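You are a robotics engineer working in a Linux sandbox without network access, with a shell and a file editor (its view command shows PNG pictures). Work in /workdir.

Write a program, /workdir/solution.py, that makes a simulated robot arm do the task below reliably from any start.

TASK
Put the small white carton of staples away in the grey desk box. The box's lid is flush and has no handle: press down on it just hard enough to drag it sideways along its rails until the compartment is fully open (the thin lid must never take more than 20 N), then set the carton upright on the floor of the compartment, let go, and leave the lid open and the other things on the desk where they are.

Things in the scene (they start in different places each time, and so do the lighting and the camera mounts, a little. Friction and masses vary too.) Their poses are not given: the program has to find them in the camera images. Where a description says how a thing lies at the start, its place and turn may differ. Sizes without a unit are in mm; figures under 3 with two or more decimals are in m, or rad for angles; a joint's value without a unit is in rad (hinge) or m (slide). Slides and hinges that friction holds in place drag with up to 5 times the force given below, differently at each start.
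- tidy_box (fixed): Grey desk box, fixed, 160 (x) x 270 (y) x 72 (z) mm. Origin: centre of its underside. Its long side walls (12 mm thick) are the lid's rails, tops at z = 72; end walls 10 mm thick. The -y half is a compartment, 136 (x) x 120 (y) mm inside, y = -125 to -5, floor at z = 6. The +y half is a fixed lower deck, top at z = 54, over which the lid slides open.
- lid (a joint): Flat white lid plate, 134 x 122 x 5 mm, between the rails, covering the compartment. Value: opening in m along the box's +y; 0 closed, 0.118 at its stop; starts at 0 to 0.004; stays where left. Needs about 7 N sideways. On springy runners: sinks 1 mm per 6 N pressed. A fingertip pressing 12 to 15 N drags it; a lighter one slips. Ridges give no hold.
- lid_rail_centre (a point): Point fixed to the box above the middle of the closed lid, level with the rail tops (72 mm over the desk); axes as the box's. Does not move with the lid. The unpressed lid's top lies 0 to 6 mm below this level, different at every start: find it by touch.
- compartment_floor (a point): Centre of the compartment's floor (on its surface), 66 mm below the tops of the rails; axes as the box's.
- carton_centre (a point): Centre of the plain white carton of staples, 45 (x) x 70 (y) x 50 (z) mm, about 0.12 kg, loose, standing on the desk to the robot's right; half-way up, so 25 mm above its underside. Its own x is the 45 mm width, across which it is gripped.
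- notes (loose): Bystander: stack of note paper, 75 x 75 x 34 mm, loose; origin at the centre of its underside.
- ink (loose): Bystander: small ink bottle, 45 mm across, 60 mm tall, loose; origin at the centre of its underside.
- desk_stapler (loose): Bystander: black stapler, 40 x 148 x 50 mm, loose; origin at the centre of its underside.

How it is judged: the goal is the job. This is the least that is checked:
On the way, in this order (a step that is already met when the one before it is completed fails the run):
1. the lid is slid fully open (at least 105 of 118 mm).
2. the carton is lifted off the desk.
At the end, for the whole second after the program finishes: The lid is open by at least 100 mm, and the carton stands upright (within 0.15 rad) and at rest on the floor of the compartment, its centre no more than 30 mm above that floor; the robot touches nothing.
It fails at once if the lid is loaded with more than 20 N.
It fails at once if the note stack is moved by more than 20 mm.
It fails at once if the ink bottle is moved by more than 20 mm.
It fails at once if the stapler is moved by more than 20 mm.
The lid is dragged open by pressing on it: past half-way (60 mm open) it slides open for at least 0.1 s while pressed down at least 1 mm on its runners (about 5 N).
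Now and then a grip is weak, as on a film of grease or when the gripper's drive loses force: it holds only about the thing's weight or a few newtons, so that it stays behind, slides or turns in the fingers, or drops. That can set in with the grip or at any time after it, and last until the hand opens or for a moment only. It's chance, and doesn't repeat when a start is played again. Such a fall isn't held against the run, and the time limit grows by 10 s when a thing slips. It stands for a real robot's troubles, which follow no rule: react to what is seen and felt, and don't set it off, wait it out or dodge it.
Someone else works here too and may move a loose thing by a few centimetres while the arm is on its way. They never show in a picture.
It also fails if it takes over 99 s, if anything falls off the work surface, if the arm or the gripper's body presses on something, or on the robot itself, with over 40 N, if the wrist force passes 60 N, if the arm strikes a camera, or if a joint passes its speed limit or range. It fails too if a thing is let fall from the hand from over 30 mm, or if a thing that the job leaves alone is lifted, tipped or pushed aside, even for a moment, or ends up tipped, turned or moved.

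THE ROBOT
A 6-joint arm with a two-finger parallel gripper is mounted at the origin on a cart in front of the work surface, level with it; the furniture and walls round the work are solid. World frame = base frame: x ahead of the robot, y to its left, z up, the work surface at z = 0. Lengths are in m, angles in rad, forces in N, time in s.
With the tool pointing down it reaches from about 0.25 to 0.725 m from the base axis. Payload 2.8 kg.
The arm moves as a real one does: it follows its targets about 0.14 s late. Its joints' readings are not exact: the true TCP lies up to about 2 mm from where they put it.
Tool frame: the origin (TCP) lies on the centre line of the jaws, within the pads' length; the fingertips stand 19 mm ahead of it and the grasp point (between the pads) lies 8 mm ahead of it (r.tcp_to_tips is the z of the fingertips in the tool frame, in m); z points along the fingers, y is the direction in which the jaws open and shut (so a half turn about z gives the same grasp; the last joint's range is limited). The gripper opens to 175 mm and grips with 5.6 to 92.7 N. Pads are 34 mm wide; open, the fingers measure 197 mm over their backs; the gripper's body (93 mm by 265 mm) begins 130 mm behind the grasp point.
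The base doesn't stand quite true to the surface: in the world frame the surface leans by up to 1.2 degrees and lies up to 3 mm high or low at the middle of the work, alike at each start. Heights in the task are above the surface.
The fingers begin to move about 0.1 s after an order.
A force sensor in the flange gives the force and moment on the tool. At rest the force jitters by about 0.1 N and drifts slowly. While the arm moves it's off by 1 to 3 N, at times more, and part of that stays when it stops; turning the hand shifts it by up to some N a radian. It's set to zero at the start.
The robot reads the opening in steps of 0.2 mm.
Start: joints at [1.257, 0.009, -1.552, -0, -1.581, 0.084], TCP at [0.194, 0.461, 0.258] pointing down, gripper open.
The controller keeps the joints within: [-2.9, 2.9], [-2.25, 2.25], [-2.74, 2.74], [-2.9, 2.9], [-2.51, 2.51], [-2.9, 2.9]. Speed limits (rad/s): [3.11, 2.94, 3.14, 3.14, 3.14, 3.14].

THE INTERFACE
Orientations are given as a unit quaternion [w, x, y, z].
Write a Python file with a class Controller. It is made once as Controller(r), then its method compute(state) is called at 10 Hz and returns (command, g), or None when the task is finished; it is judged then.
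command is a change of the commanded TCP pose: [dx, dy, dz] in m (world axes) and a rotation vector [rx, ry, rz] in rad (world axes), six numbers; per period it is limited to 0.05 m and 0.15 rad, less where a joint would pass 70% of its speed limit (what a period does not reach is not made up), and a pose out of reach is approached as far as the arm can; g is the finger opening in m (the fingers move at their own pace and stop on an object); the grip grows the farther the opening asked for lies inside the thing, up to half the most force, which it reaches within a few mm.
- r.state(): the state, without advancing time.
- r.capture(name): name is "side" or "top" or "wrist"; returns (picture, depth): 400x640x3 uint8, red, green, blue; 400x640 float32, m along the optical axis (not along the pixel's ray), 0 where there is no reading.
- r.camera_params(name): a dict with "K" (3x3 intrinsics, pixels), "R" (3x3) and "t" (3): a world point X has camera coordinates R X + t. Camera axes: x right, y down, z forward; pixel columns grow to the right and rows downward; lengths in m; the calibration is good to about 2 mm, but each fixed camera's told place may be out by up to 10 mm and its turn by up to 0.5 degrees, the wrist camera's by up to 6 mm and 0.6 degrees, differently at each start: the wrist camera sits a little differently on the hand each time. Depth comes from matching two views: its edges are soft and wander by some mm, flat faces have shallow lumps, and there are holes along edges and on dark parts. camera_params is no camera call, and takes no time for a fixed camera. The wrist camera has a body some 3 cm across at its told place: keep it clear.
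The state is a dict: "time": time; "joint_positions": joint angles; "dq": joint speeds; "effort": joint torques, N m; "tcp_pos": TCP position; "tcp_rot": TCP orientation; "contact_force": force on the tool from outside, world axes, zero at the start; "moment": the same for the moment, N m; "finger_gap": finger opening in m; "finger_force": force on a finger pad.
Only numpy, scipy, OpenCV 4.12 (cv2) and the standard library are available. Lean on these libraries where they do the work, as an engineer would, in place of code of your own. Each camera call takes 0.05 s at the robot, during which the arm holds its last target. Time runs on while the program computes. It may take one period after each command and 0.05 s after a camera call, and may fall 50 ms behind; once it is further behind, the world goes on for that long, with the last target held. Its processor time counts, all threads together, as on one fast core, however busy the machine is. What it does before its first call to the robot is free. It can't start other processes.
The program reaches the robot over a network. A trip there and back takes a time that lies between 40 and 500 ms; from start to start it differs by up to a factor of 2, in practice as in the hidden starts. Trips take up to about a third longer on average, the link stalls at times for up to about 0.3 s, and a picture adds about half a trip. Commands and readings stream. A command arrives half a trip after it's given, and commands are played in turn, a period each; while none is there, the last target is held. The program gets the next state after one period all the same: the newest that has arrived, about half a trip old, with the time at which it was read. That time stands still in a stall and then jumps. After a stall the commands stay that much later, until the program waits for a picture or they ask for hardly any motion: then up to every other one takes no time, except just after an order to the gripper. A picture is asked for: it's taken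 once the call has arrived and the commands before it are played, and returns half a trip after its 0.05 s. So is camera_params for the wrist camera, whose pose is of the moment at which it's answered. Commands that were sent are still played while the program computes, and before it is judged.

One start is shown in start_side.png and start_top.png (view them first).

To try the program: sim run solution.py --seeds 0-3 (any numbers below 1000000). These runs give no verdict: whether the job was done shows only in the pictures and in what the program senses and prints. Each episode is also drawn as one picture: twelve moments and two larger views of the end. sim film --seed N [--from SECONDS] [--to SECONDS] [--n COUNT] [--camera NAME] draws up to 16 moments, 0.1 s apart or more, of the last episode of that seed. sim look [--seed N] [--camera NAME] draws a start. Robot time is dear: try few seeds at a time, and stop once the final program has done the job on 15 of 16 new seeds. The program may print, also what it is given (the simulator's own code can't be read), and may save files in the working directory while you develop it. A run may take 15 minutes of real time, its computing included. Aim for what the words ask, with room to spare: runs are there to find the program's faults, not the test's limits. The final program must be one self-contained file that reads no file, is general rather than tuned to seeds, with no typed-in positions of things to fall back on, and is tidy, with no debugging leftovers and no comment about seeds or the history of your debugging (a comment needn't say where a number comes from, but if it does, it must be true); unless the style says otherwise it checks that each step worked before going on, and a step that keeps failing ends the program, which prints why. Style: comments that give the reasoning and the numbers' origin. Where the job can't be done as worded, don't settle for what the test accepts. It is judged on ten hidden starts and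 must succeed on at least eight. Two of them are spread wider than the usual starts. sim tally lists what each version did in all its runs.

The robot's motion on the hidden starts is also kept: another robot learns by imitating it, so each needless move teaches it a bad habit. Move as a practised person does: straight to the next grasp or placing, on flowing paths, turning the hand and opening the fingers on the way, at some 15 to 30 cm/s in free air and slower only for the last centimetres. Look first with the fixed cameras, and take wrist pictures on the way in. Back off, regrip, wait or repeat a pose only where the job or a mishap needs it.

View /workdir/start_side.png

View /workdir/start_top.png

```bash
cd /workdir; ls -la; sim --help; sim run --help; sim look --help; sim film --help; nproc; python3 -c "import scipy,cv2,numpy;print(scipy.__version__,cv2.__version__,numpy.__version__)"; python3 -c "import matplotlib"
```

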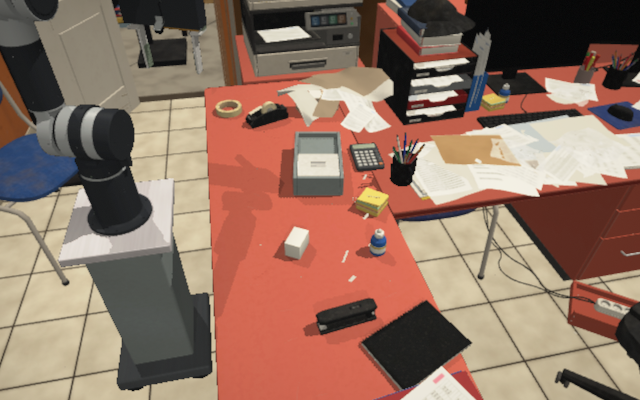

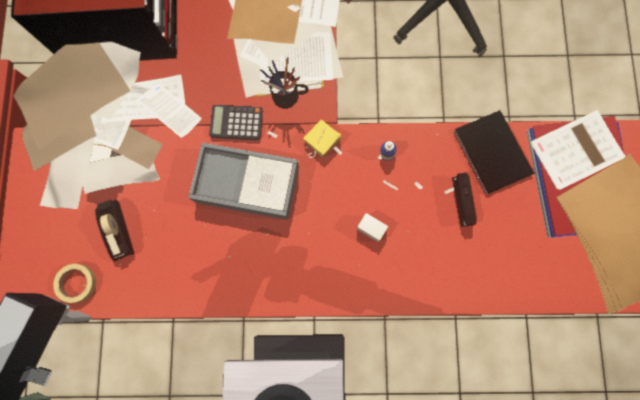

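```text
total 664
drwxr-xr-x  3 agent agent   4096 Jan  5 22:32 .
drwxr-xr-x 23 root  root    4096 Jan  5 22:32 ..
drwxr-xr-x  2 agent agent   4096 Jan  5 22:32 pics
-rw-r--r--  1 agent agent 315395 Jan  1  1970 start_side.png
-rw-r--r--  1 agent agent 345269 Jan  1  1970 start_top.png
usage: sim [-h] {run,look,film,tally} ...

positional arguments:
  {run,look,film,tally}

options:
  -h, --help            show this help message and exit
usage: sim run [-h] [--seeds SEEDS] [--film] program

positional arguments:
  program

options:
  -h, --help     show this help message and exit
  --seeds SEEDS
  --film
usage: sim look [-h] [--seed SEED] [--camera CAMERA]

options:
  -h, --help       show this help message and exit
  --seed SEED
  --camera CAMERA
usage: sim film [-h] [--seed SEED] [--from START] [--to STOP] [--n N]
                [--camera CAMERA]

options:
  -h, --help       show this help message and exit
  --seed SEED
  --from START
  --to STOP
  --n N
  --camera CAMERA
4
1.16.1 4.12.0 2.3.5
Traceback (most recent call last):
  File "<string>", line 1, in <module>
    import matplotlib
ModuleNotFoundError: No module named 'matplotlib'
```

```bash
cd /workdir; mkdir -p data; cat > probe.py <<'E'
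import numpy as np, pickle, time, os
class Controller:
    def __init__(s,r):
        s.r=r
    def compute(s,st):
        r=s.r; d={'st':st}
        print(st, r.tcp_to_tips, [a for a in dir(r) if not a.startswith('_')])
        for n in ['top','side','wrist']:
            d[n]=r.capture(n); t1=r.state()['time']; d[n+'_p']=r.camera_params(n); print(n,t1,r.state()['time'],d[n+'_p'])
        k=len(os.listdir('/workdir/data'))
        pickle.dump(d,open('/workdir/data/p_%d.pkl'%(abs(d['top_p']['t'][0])*1e8),'wb'))
        return None
E
time sim run probe.py --seeds 0-1; ls data pics; sim look --seed 2 --camera top;  sim look --seed 3; sim tally
```

```text
seed 0: ran (2.79 s)
  peaks (forces smoothed over 0.04 s; joint_speed as a share of its limit): {'wrist_N': 0.02, 'joint_speed': 0.0}
  printed:
    {'time': 0.0, 'joint_positions': array([ 1.25658913e+00,  8.91368116e-03, -1.55298375e+00,  1.11712656e-04,
           -1.58090306e+00,  8.35760424e-02]), 'dq': array([ 7.45653761e-04, -2.44512261e-04, -1.72096183e-03, -5.72771764e-04,
            6.42837613e-05, -2.23794923e-04]), 'effort': array([ 1.32777157e-01, -3.33489247e+01,  2.56803874e+01, -1.51885308e+00,
            1.31906076e-02,  1.26878318e-02]), 'tcp_pos': array([0.19356708, 0.460663  , 0.25691817]), 'tcp_rot': array([ 3.31289773e-04,  8.32878780e-01,  5.53455121e-01, -5.08024396e-04]), 'contact_force': array([0., 0., 0.]), 'moment': array([-3.97707729e-05, -5.59587480e-04,  3.38500286e-04]), 'finger_force': 0.0, 'finger_gap': 0.1749} 0.019 ['MotionError', 'camera_params', 'capture', 'state', 'tcp_to_tips']
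    top 0.2667 0.2667 {'K': array([[491.27013987,   0.        , 327.2397735 ],
           [  0.        , 491.27013987, 201.36790138],
           [  0.        ,   0.        ,   1.        ]]), 'R': array([[-2.85435848e-04, -9.99964235e-01,  8.45265617e-03],
           [-9.80822020e-01, -1.36751600e-03, -1.94900730e-01],
           [ 1.94905319e-01, -8.34618295e-03, -9.80786551e-01]]), 't': array([-0.11282122,  0.58982355,  1.27039433])}
    side 0.7167 0.7167 {'K': array([[451.94183515,   0.        , 319.05317603],
           [  0.        , 451.94183515, 202.9172605 ],
           [  0.        ,   0.        ,   1.        ]]), 'R': array([[ 0.97671002, -0.21389384, -0.0169399 ],
           [-0.15054647, -0.62690533, -0.76441185],
           [ 0.15288328,  0.74915895, -0.64450568]]), 't': array([-0.57870642,  0.05324168,  1.36961406])}
    wrist 1.1083 1.3833 {'K': array([[349.21137928,   0.        , 318.00295895],
           [  0.        , 349.21137928, 199.47307264],
           [  0.        ,   0.        ,   1.        ]]), 'R': array([[ 0.92218832, -0.38673734,  0.00171215],
           [-0.37835359, -0.90126228,  0.2111276 ],
           [-0.08010783, -0.19534721, -0.97745701]]), 't': array([-3.55436113e-05,  4.61198803e-01,  5.90740475e-01])}
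seed 1: ran (2.78 s)
  peaks (forces smoothed over 0.04 s; joint_speed as a share of its limit): {'wrist_N': 0.02, 'joint_speed': 0.0}
  printed:
    {'time': 0.0, 'joint_positions': array([ 1.25660033e+00,  8.92393983e-03, -1.55299936e+00,  1.00570352e-04,
           -1.58089990e+00,  8.36056508e-02]), 'dq': array([-8.91393321e-05,  3.43958649e-04, -1.54291485e-03, -1.20596195e-04,
            2.38725236e-03,  8.29522253e-04]), 'effort': array([ 1.39627605e-01, -3.33903493e+01,  2.56960225e+01, -1.51416169e+00,
            4.80989692e-02,  2.94695574e-02]), 'tcp_pos': array([0.19356446, 0.46065899, 0.25690589]), 'tcp_rot': array([ 3.42717776e-04,  8.32883900e-01,  5.53447404e-01, -5.13456293e-04]), 'contact_force': array([0., 0., 0.]), 'moment': array([0.00648594, 0.00432371, 0.00244397]), 'finger_force': 0.0, 'finger_gap': 0.1749} 0.019 ['MotionError', 'camera_params', 'capture', 'state', 'tcp_to_tips']
    top 0.275 0.275 {'K': array([[491.27013987,   0.        , 327.2397735 ],
           [  0.        , 491.27013987, 201.36790138],
           [  0.        ,   0.        ,   1.        ]]), 'R': array([[-0.01891948, -0.99979521,  0.00718231],
           [-0.98506188,  0.01740996, -0.17131838],
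           [ 0.17115825, -0.01031627, -0.98518954]]), 't': array([-0.11417858,  0.55480184,  1.27732736])}
    side 0.7083 0.7083 {'K': array([[451.94183515,   0.        , 319.05317603],
           [  0.        , 451.94183515, 202.9172605 ],
           [  0.        ,   0.        ,   1.        ]]), 'R': array([[ 0.98077224, -0.19508752, -0.00516375],
           [-0.13444041, -0.65622537, -0.74249178],
           [ 0.1414623 ,  0.72890955, -0.66983527]]), 't': array([-0.586175  ,  0.01769793,  1.38425184])}
    wrist 1.1417 1.3667 {'K': array([[349.21137928,   0.        , 318.00295895],
           [  0.        , 349.21137928, 199.47307264],
           [  0.        ,   0.        ,   1.        ]]), 'R': array([[ 0.92218835, -0.38673726,  0.00171224],
           [-0.37835353, -0.90126231,  0.21112757],
           [-0.08010772, -0.19534721, -0.97745702]]), 't': array([-3.43241314e-05,  4.61196489e-01,  5.90750105e-01])}
2 run
data:
p_11282122.pkl
p_11417858.pkl

pics:
picture: /workdir/pics/look_1.png
picture: /workdir/pics/look_2.png
version 1, probe.py: 2 runs, on seeds 0-1; peak wrist force 0 N, highest fall 0 mm, largest shift of a thing to be left alone 0 mm
The program as it stands hasn't run.

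real	0m4.139s
user	0m0.022s
sys	0m0.000s
```

```bash
cd /workdir; rm data/*; cat > probe.py <<'E'
import numpy as np, pickle, time, os
class Controller:
    def __init__(s,r):
        s.r=r
    def compute(s,st):
        r=s.r; d={'st':st}
        for n in ['top','side']:
            d[n]=r.capture(n); d[n+'_p']=r.camera_params(n)
        f='p_%d.pkl'%(abs(d['top_p']['t'][0])*1e8)
        print(f, r.state()['time'])
        pickle.dump(d,open('/workdir/data/'+f,'wb'))
        return None
E
sim run probe.py --seeds 0-11 | tee probe.log | grep -E "seed|pkl"
python3 - <<'E'
import re,os,pickle,cv2,numpy as np
t=open('probe.log').read()
for s,f in re.findall(r'seed (\d+):.*?(p_\d+.pkl)',t,re.S): os.rename('data/'+f,'data/s%s.pkl'%s)
im=[pickle.load(open('data/s%d.pkl'%i,'rb'))['top'][0] for i in range(12)]
cv2.imwrite('pics/m.png',np.vstack([np.hstack(im[i*3:i*3+3]) for i in range(4)])[...,::-1])
E
```

View /workdir/pics/m.png

View /workdir/pics/look_2.png

```text
seed 0: ran (2.13 s)
    p_11282122.pkl 0.7167
seed 1: ran (2.13 s)
    p_11417858.pkl 0.7083
seed 2: ran (1.95 s)
    p_10617522.pkl 0.5667
seed 3: ran (2.27 s)
    p_12101593.pkl 0.8
seed 4: ran (1.93 s)
    p_11303694.pkl 0.525
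seed 5: ran (2.18 s)
    p_10493045.pkl 0.7833
seed 6: ran (1.92 s)
    p_14981613.pkl 0.525
seed 7: ran (2.35 s)
    p_14122027.pkl 0.9
seed 8: ran (2.05 s)
    p_7782596.pkl 0.6417
seed 9: ran (2.23 s)
    p_15345030.pkl 0.7917
seed 10: ran (1.87 s)
    p_12732396.pkl 0.4917
seed 11: ran (1.98 s)
    p_13265875.pkl 0.5917
```

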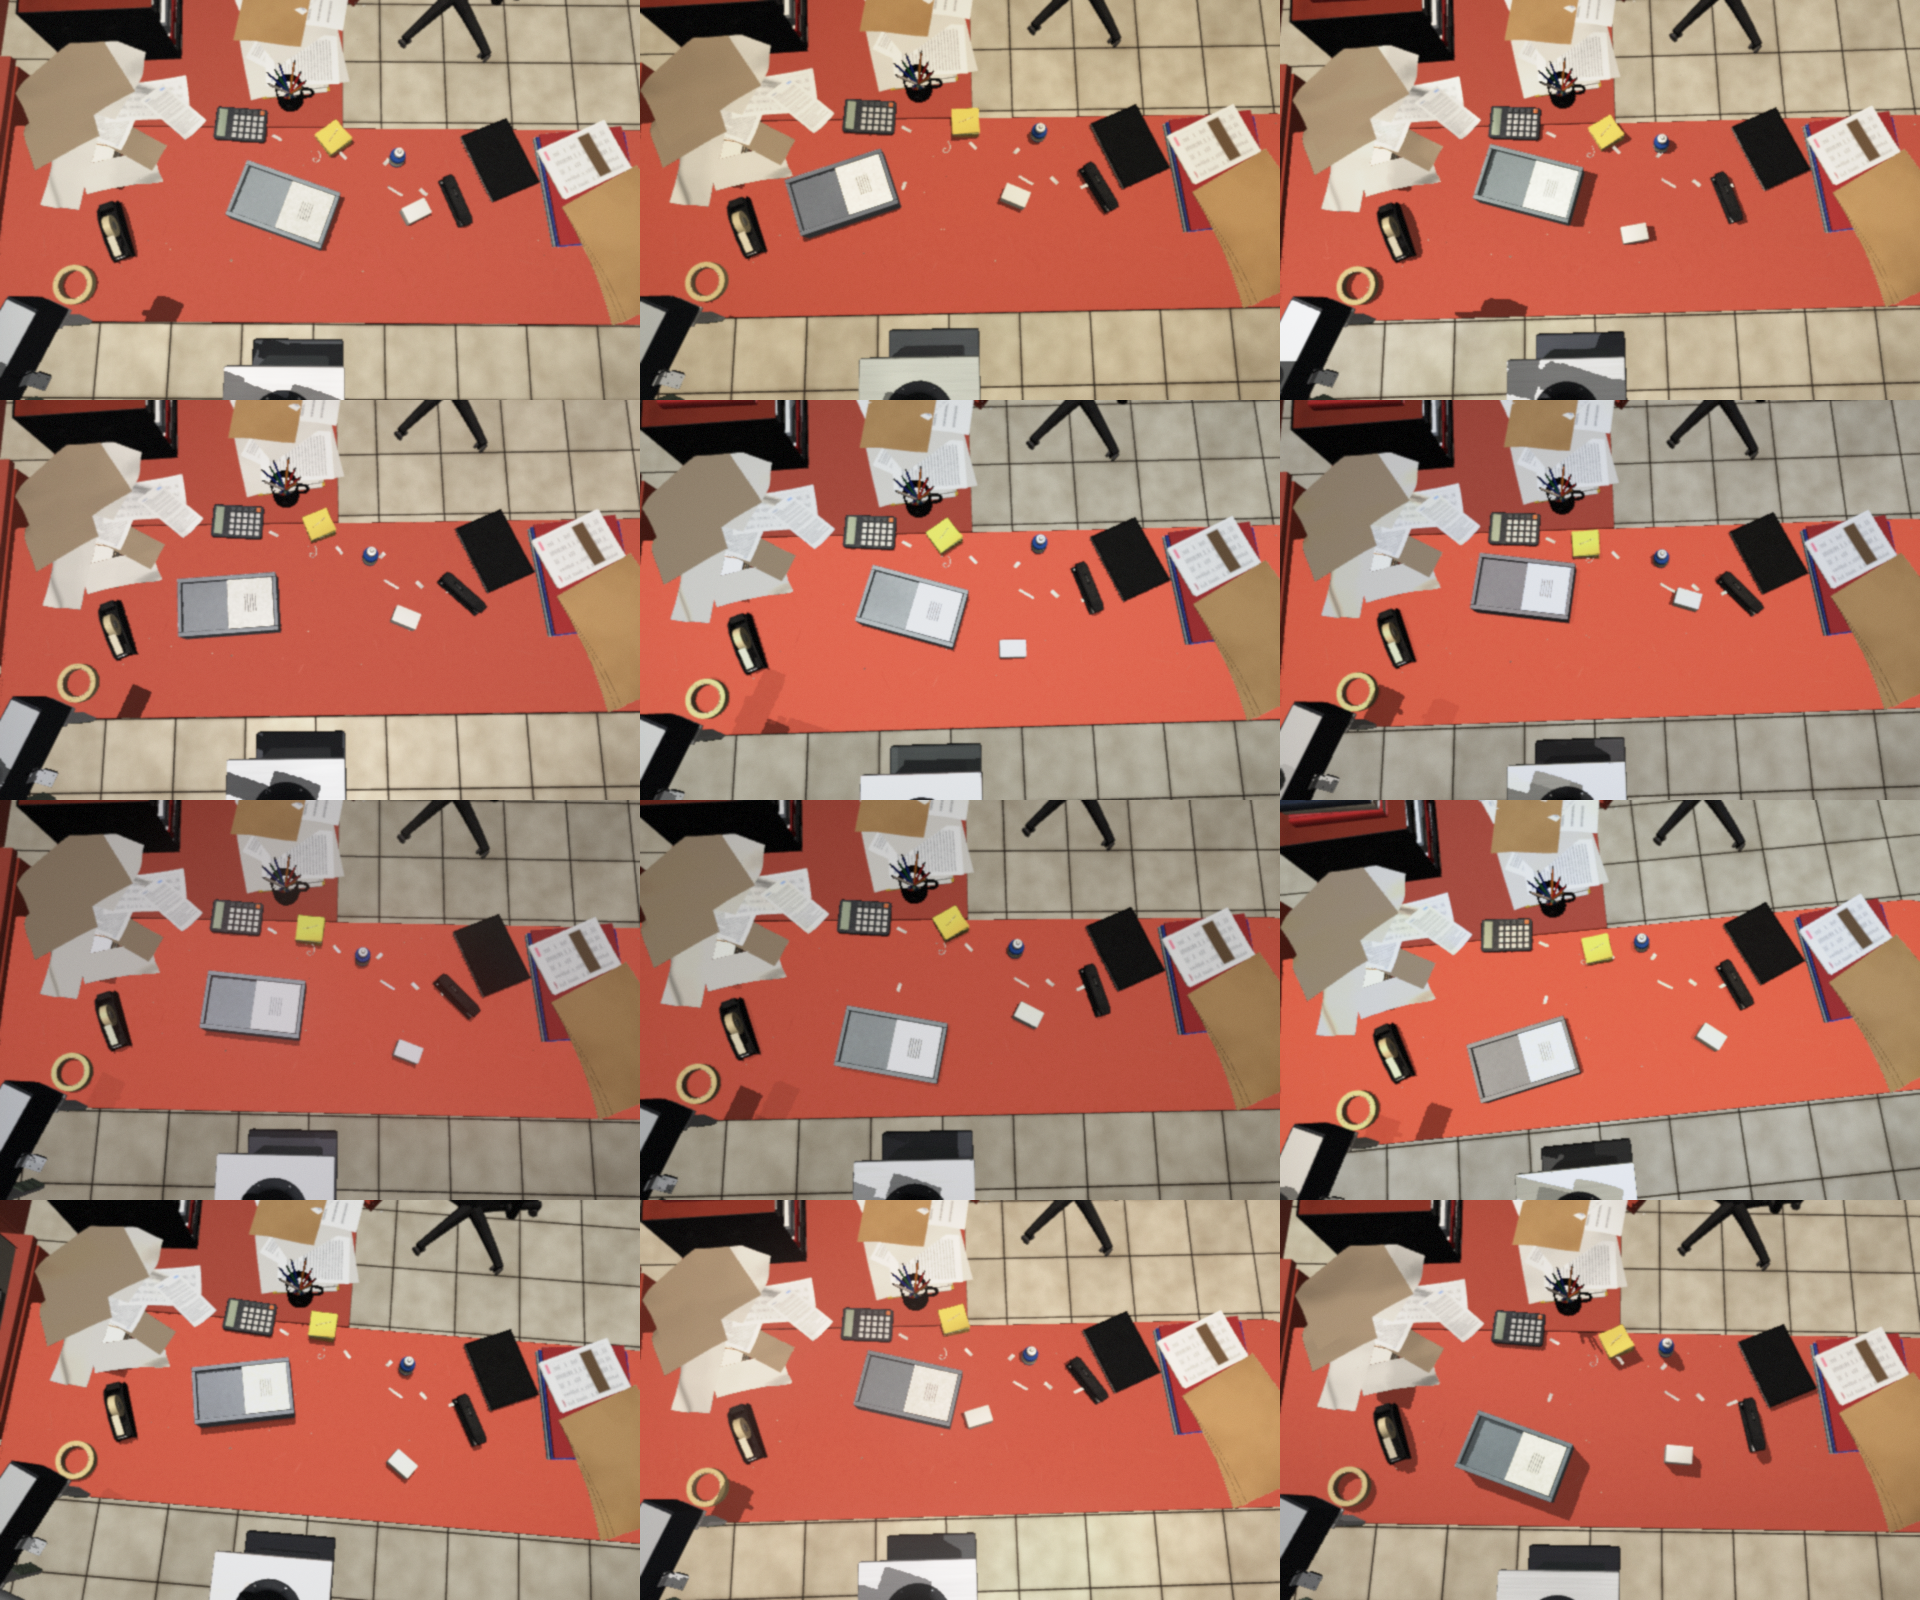

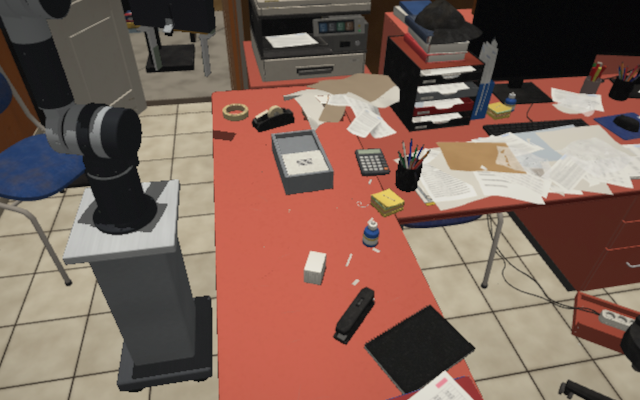

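```bash
cd /workdir; cat > u.py <<'E'
import pickle,cv2,numpy as np
def cloud(dep,p):
    K,R,t=p['K'],p['R'],p['t']
    v,u=np.mgrid[:dep.shape[0],:dep.shape[1]]
    c=np.stack([(u-K[0,2])/K[0,0]*dep,(v-K[1,2])/K[1,1]*dep,dep],-1)
    return (c-t)@R
def col(z,lo,hi,ok):
    c=cv2.applyColorMap(np.clip((z-lo)/(hi-lo)*255,0,255).astype(np.uint8),cv2.COLORMAP_TURBO); c[~ok]=0; return c
E
python3 - <<'E'
from u import *
rows=[]
for i in range(12):
  d=pickle.load(open('data/s%d.pkl'%i,'rb'))
  for n in['top','side']:
    im,dep=d[n];P=cloud(dep,d[n+'_p'])
    m=(dep>0)&(P[...,0]>.3)&(P[...,0]<.72)&(abs(P[...,1])<.45)&(abs(P[...,2])<.03)
    Q=P[m]
    for k in range(5):
        A=np.c_[Q[:,0]-.5,Q[:,1],np.ones(len(Q))];c=np.linalg.lstsq(A,Q[:,2],rcond=None)[0];r=Q[:,2]-A@c;Q=Q[abs(r)<2.5*r.std()]
    print(i,n,np.round(c*[57.3,57.3,1000],2),round(r.std()*1e3,2),np.round(-d[n+'_p']['R'].T@d[n+'_p']['t'],3))
    h=P[...,2]-(c[0]*(P[...,0]-.5)+c[1]*P[...,1]+c[2])
    if i in(0,10) and (n=='top' or i==10):
        rows.append(cv2.resize(np.hstack([im[110:290,180:500,::-1],col(h,-.01,.09,dep>0)[110:290,180:500]]),None,fx=3,fy=3,interpolation=0))
cv2.imwrite('pics/m.png',np.vstack(rows))
E
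```

View /workdir/pics/m.png

```text
0 top [ 0.05 -0.4   2.48] 3.64 [ 0.331 -0.101  1.362]
0 side [-0.22  0.03 -2.03] 3.18 [ 0.364 -1.116  0.914]
1 top [ 0.27 -0.01 -4.1 ] 3.6 [ 0.326 -0.111  1.354]
1 side [ 0.05 -0.45 -5.65] 3.25 [ 0.381 -1.112  0.937]
2 top [ 0.23 -0.16 10.14] 3.7 [ 0.315 -0.12   1.388]
2 side [0.68 0.04 4.17] 3.18 [ 0.388 -1.114  0.933]
3 top [ 0.02 -0.7   3.97] 3.68 [ 0.33  -0.12   1.382]
3 side [ 0.42 -0.78 -7.97] 3.04 [ 0.363 -1.115  0.93 ]
4 top [-0.17 -0.36 -8.77] 3.54 [ 0.329 -0.113  1.349]
4 side [ 0.   -0.09 -3.08] 3.12 [ 0.37  -1.112  0.938]
5 top [ 0.02 -0.3  -7.97] 3.82 [ 0.304 -0.113  1.38 ]
5 side [ 0.45 -0.1   2.81] 3.28 [ 0.39  -1.122  0.926]
6 top [ 0.24 -0.61  6.5 ] 3.67 [ 0.31  -0.131  1.384]
6 side [ 0.54 -0.23  2.44] 3.06 [ 0.365 -1.118  0.941]
7 top [ 0.83 -0.32 -2.54] 3.54 [ 0.326 -0.104  1.352]
7 side [ 0.12 -0.4   0.8 ] 3.25 [ 0.365 -1.133  0.91 ]
8 top [-0.01 -0.3   4.07] 3.77 [ 0.303 -0.109  1.376]
8 side [ 0.07 -0.61 -9.56] 3.23 [ 0.391 -1.11   0.933]
9 top [ 0.38 -0.38  4.68] 3.56 [ 0.304 -0.116  1.38 ]
9 side [0.16 0.09 3.18] 3.35 [ 0.382 -1.135  0.919]
10 top [ 0.24  0.08 -2.8 ] 3.66 [ 0.317 -0.119  1.385]
10 side [ 0.07 -0.06  5.56] 3.22 [ 0.378 -1.093  0.916]
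11 top [-0.07 -0.35 -4.56] 3.65 [ 0.303 -0.115  1.354]
11 side [ 0.36 -0.19  8.11] 2.95 [ 0.371 -1.119  0.923]
```

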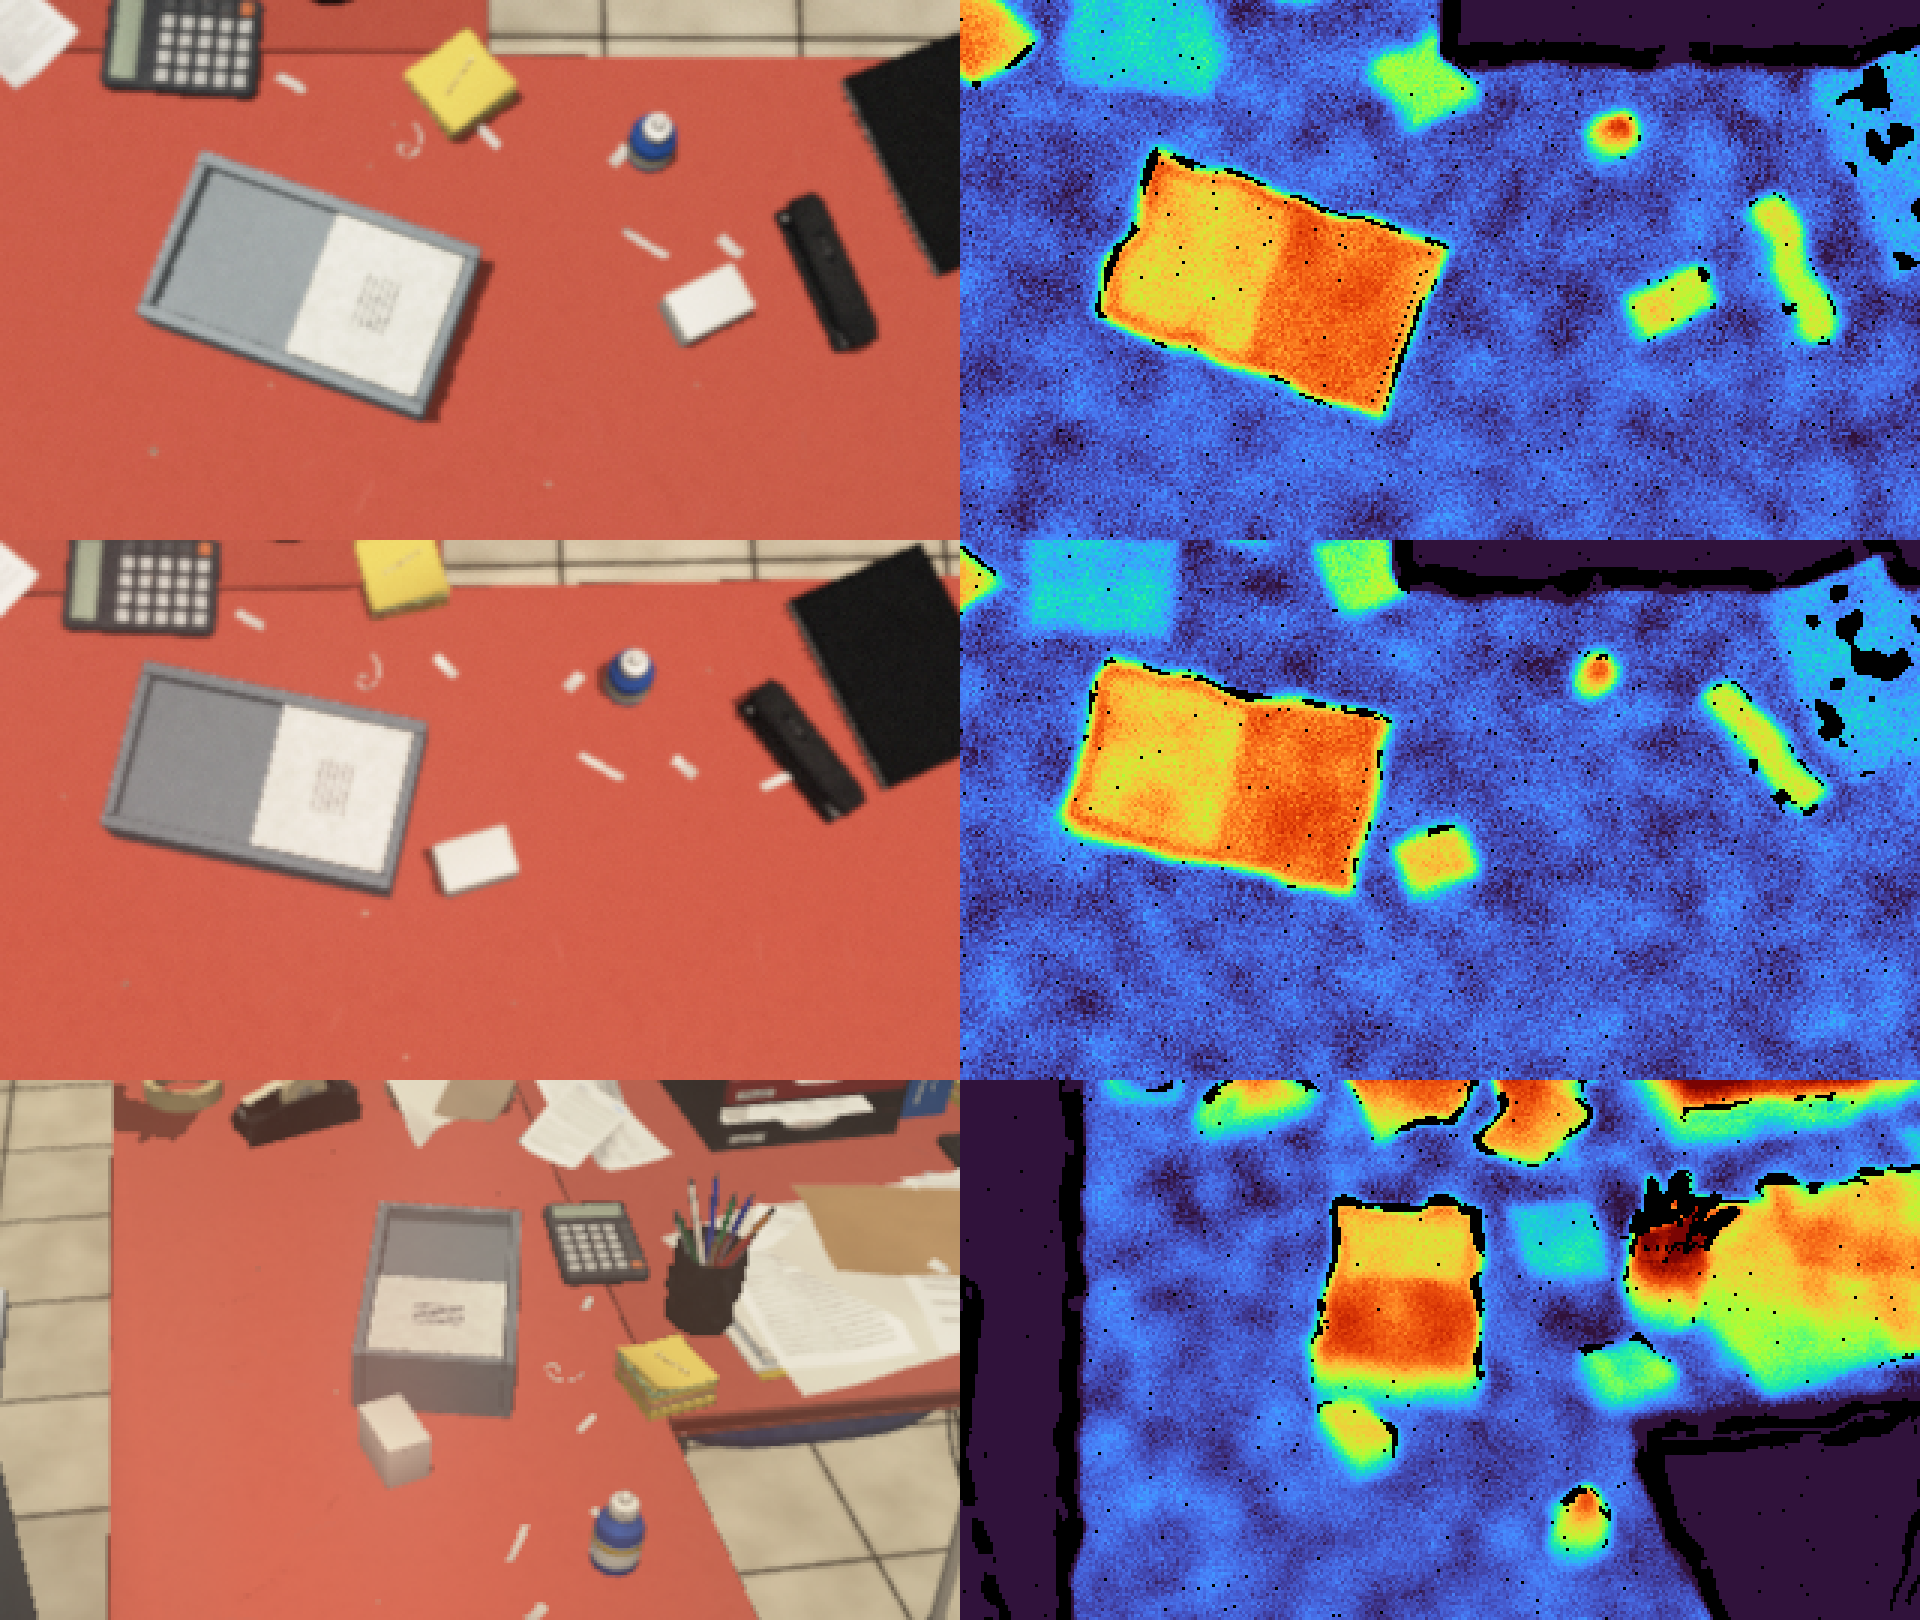

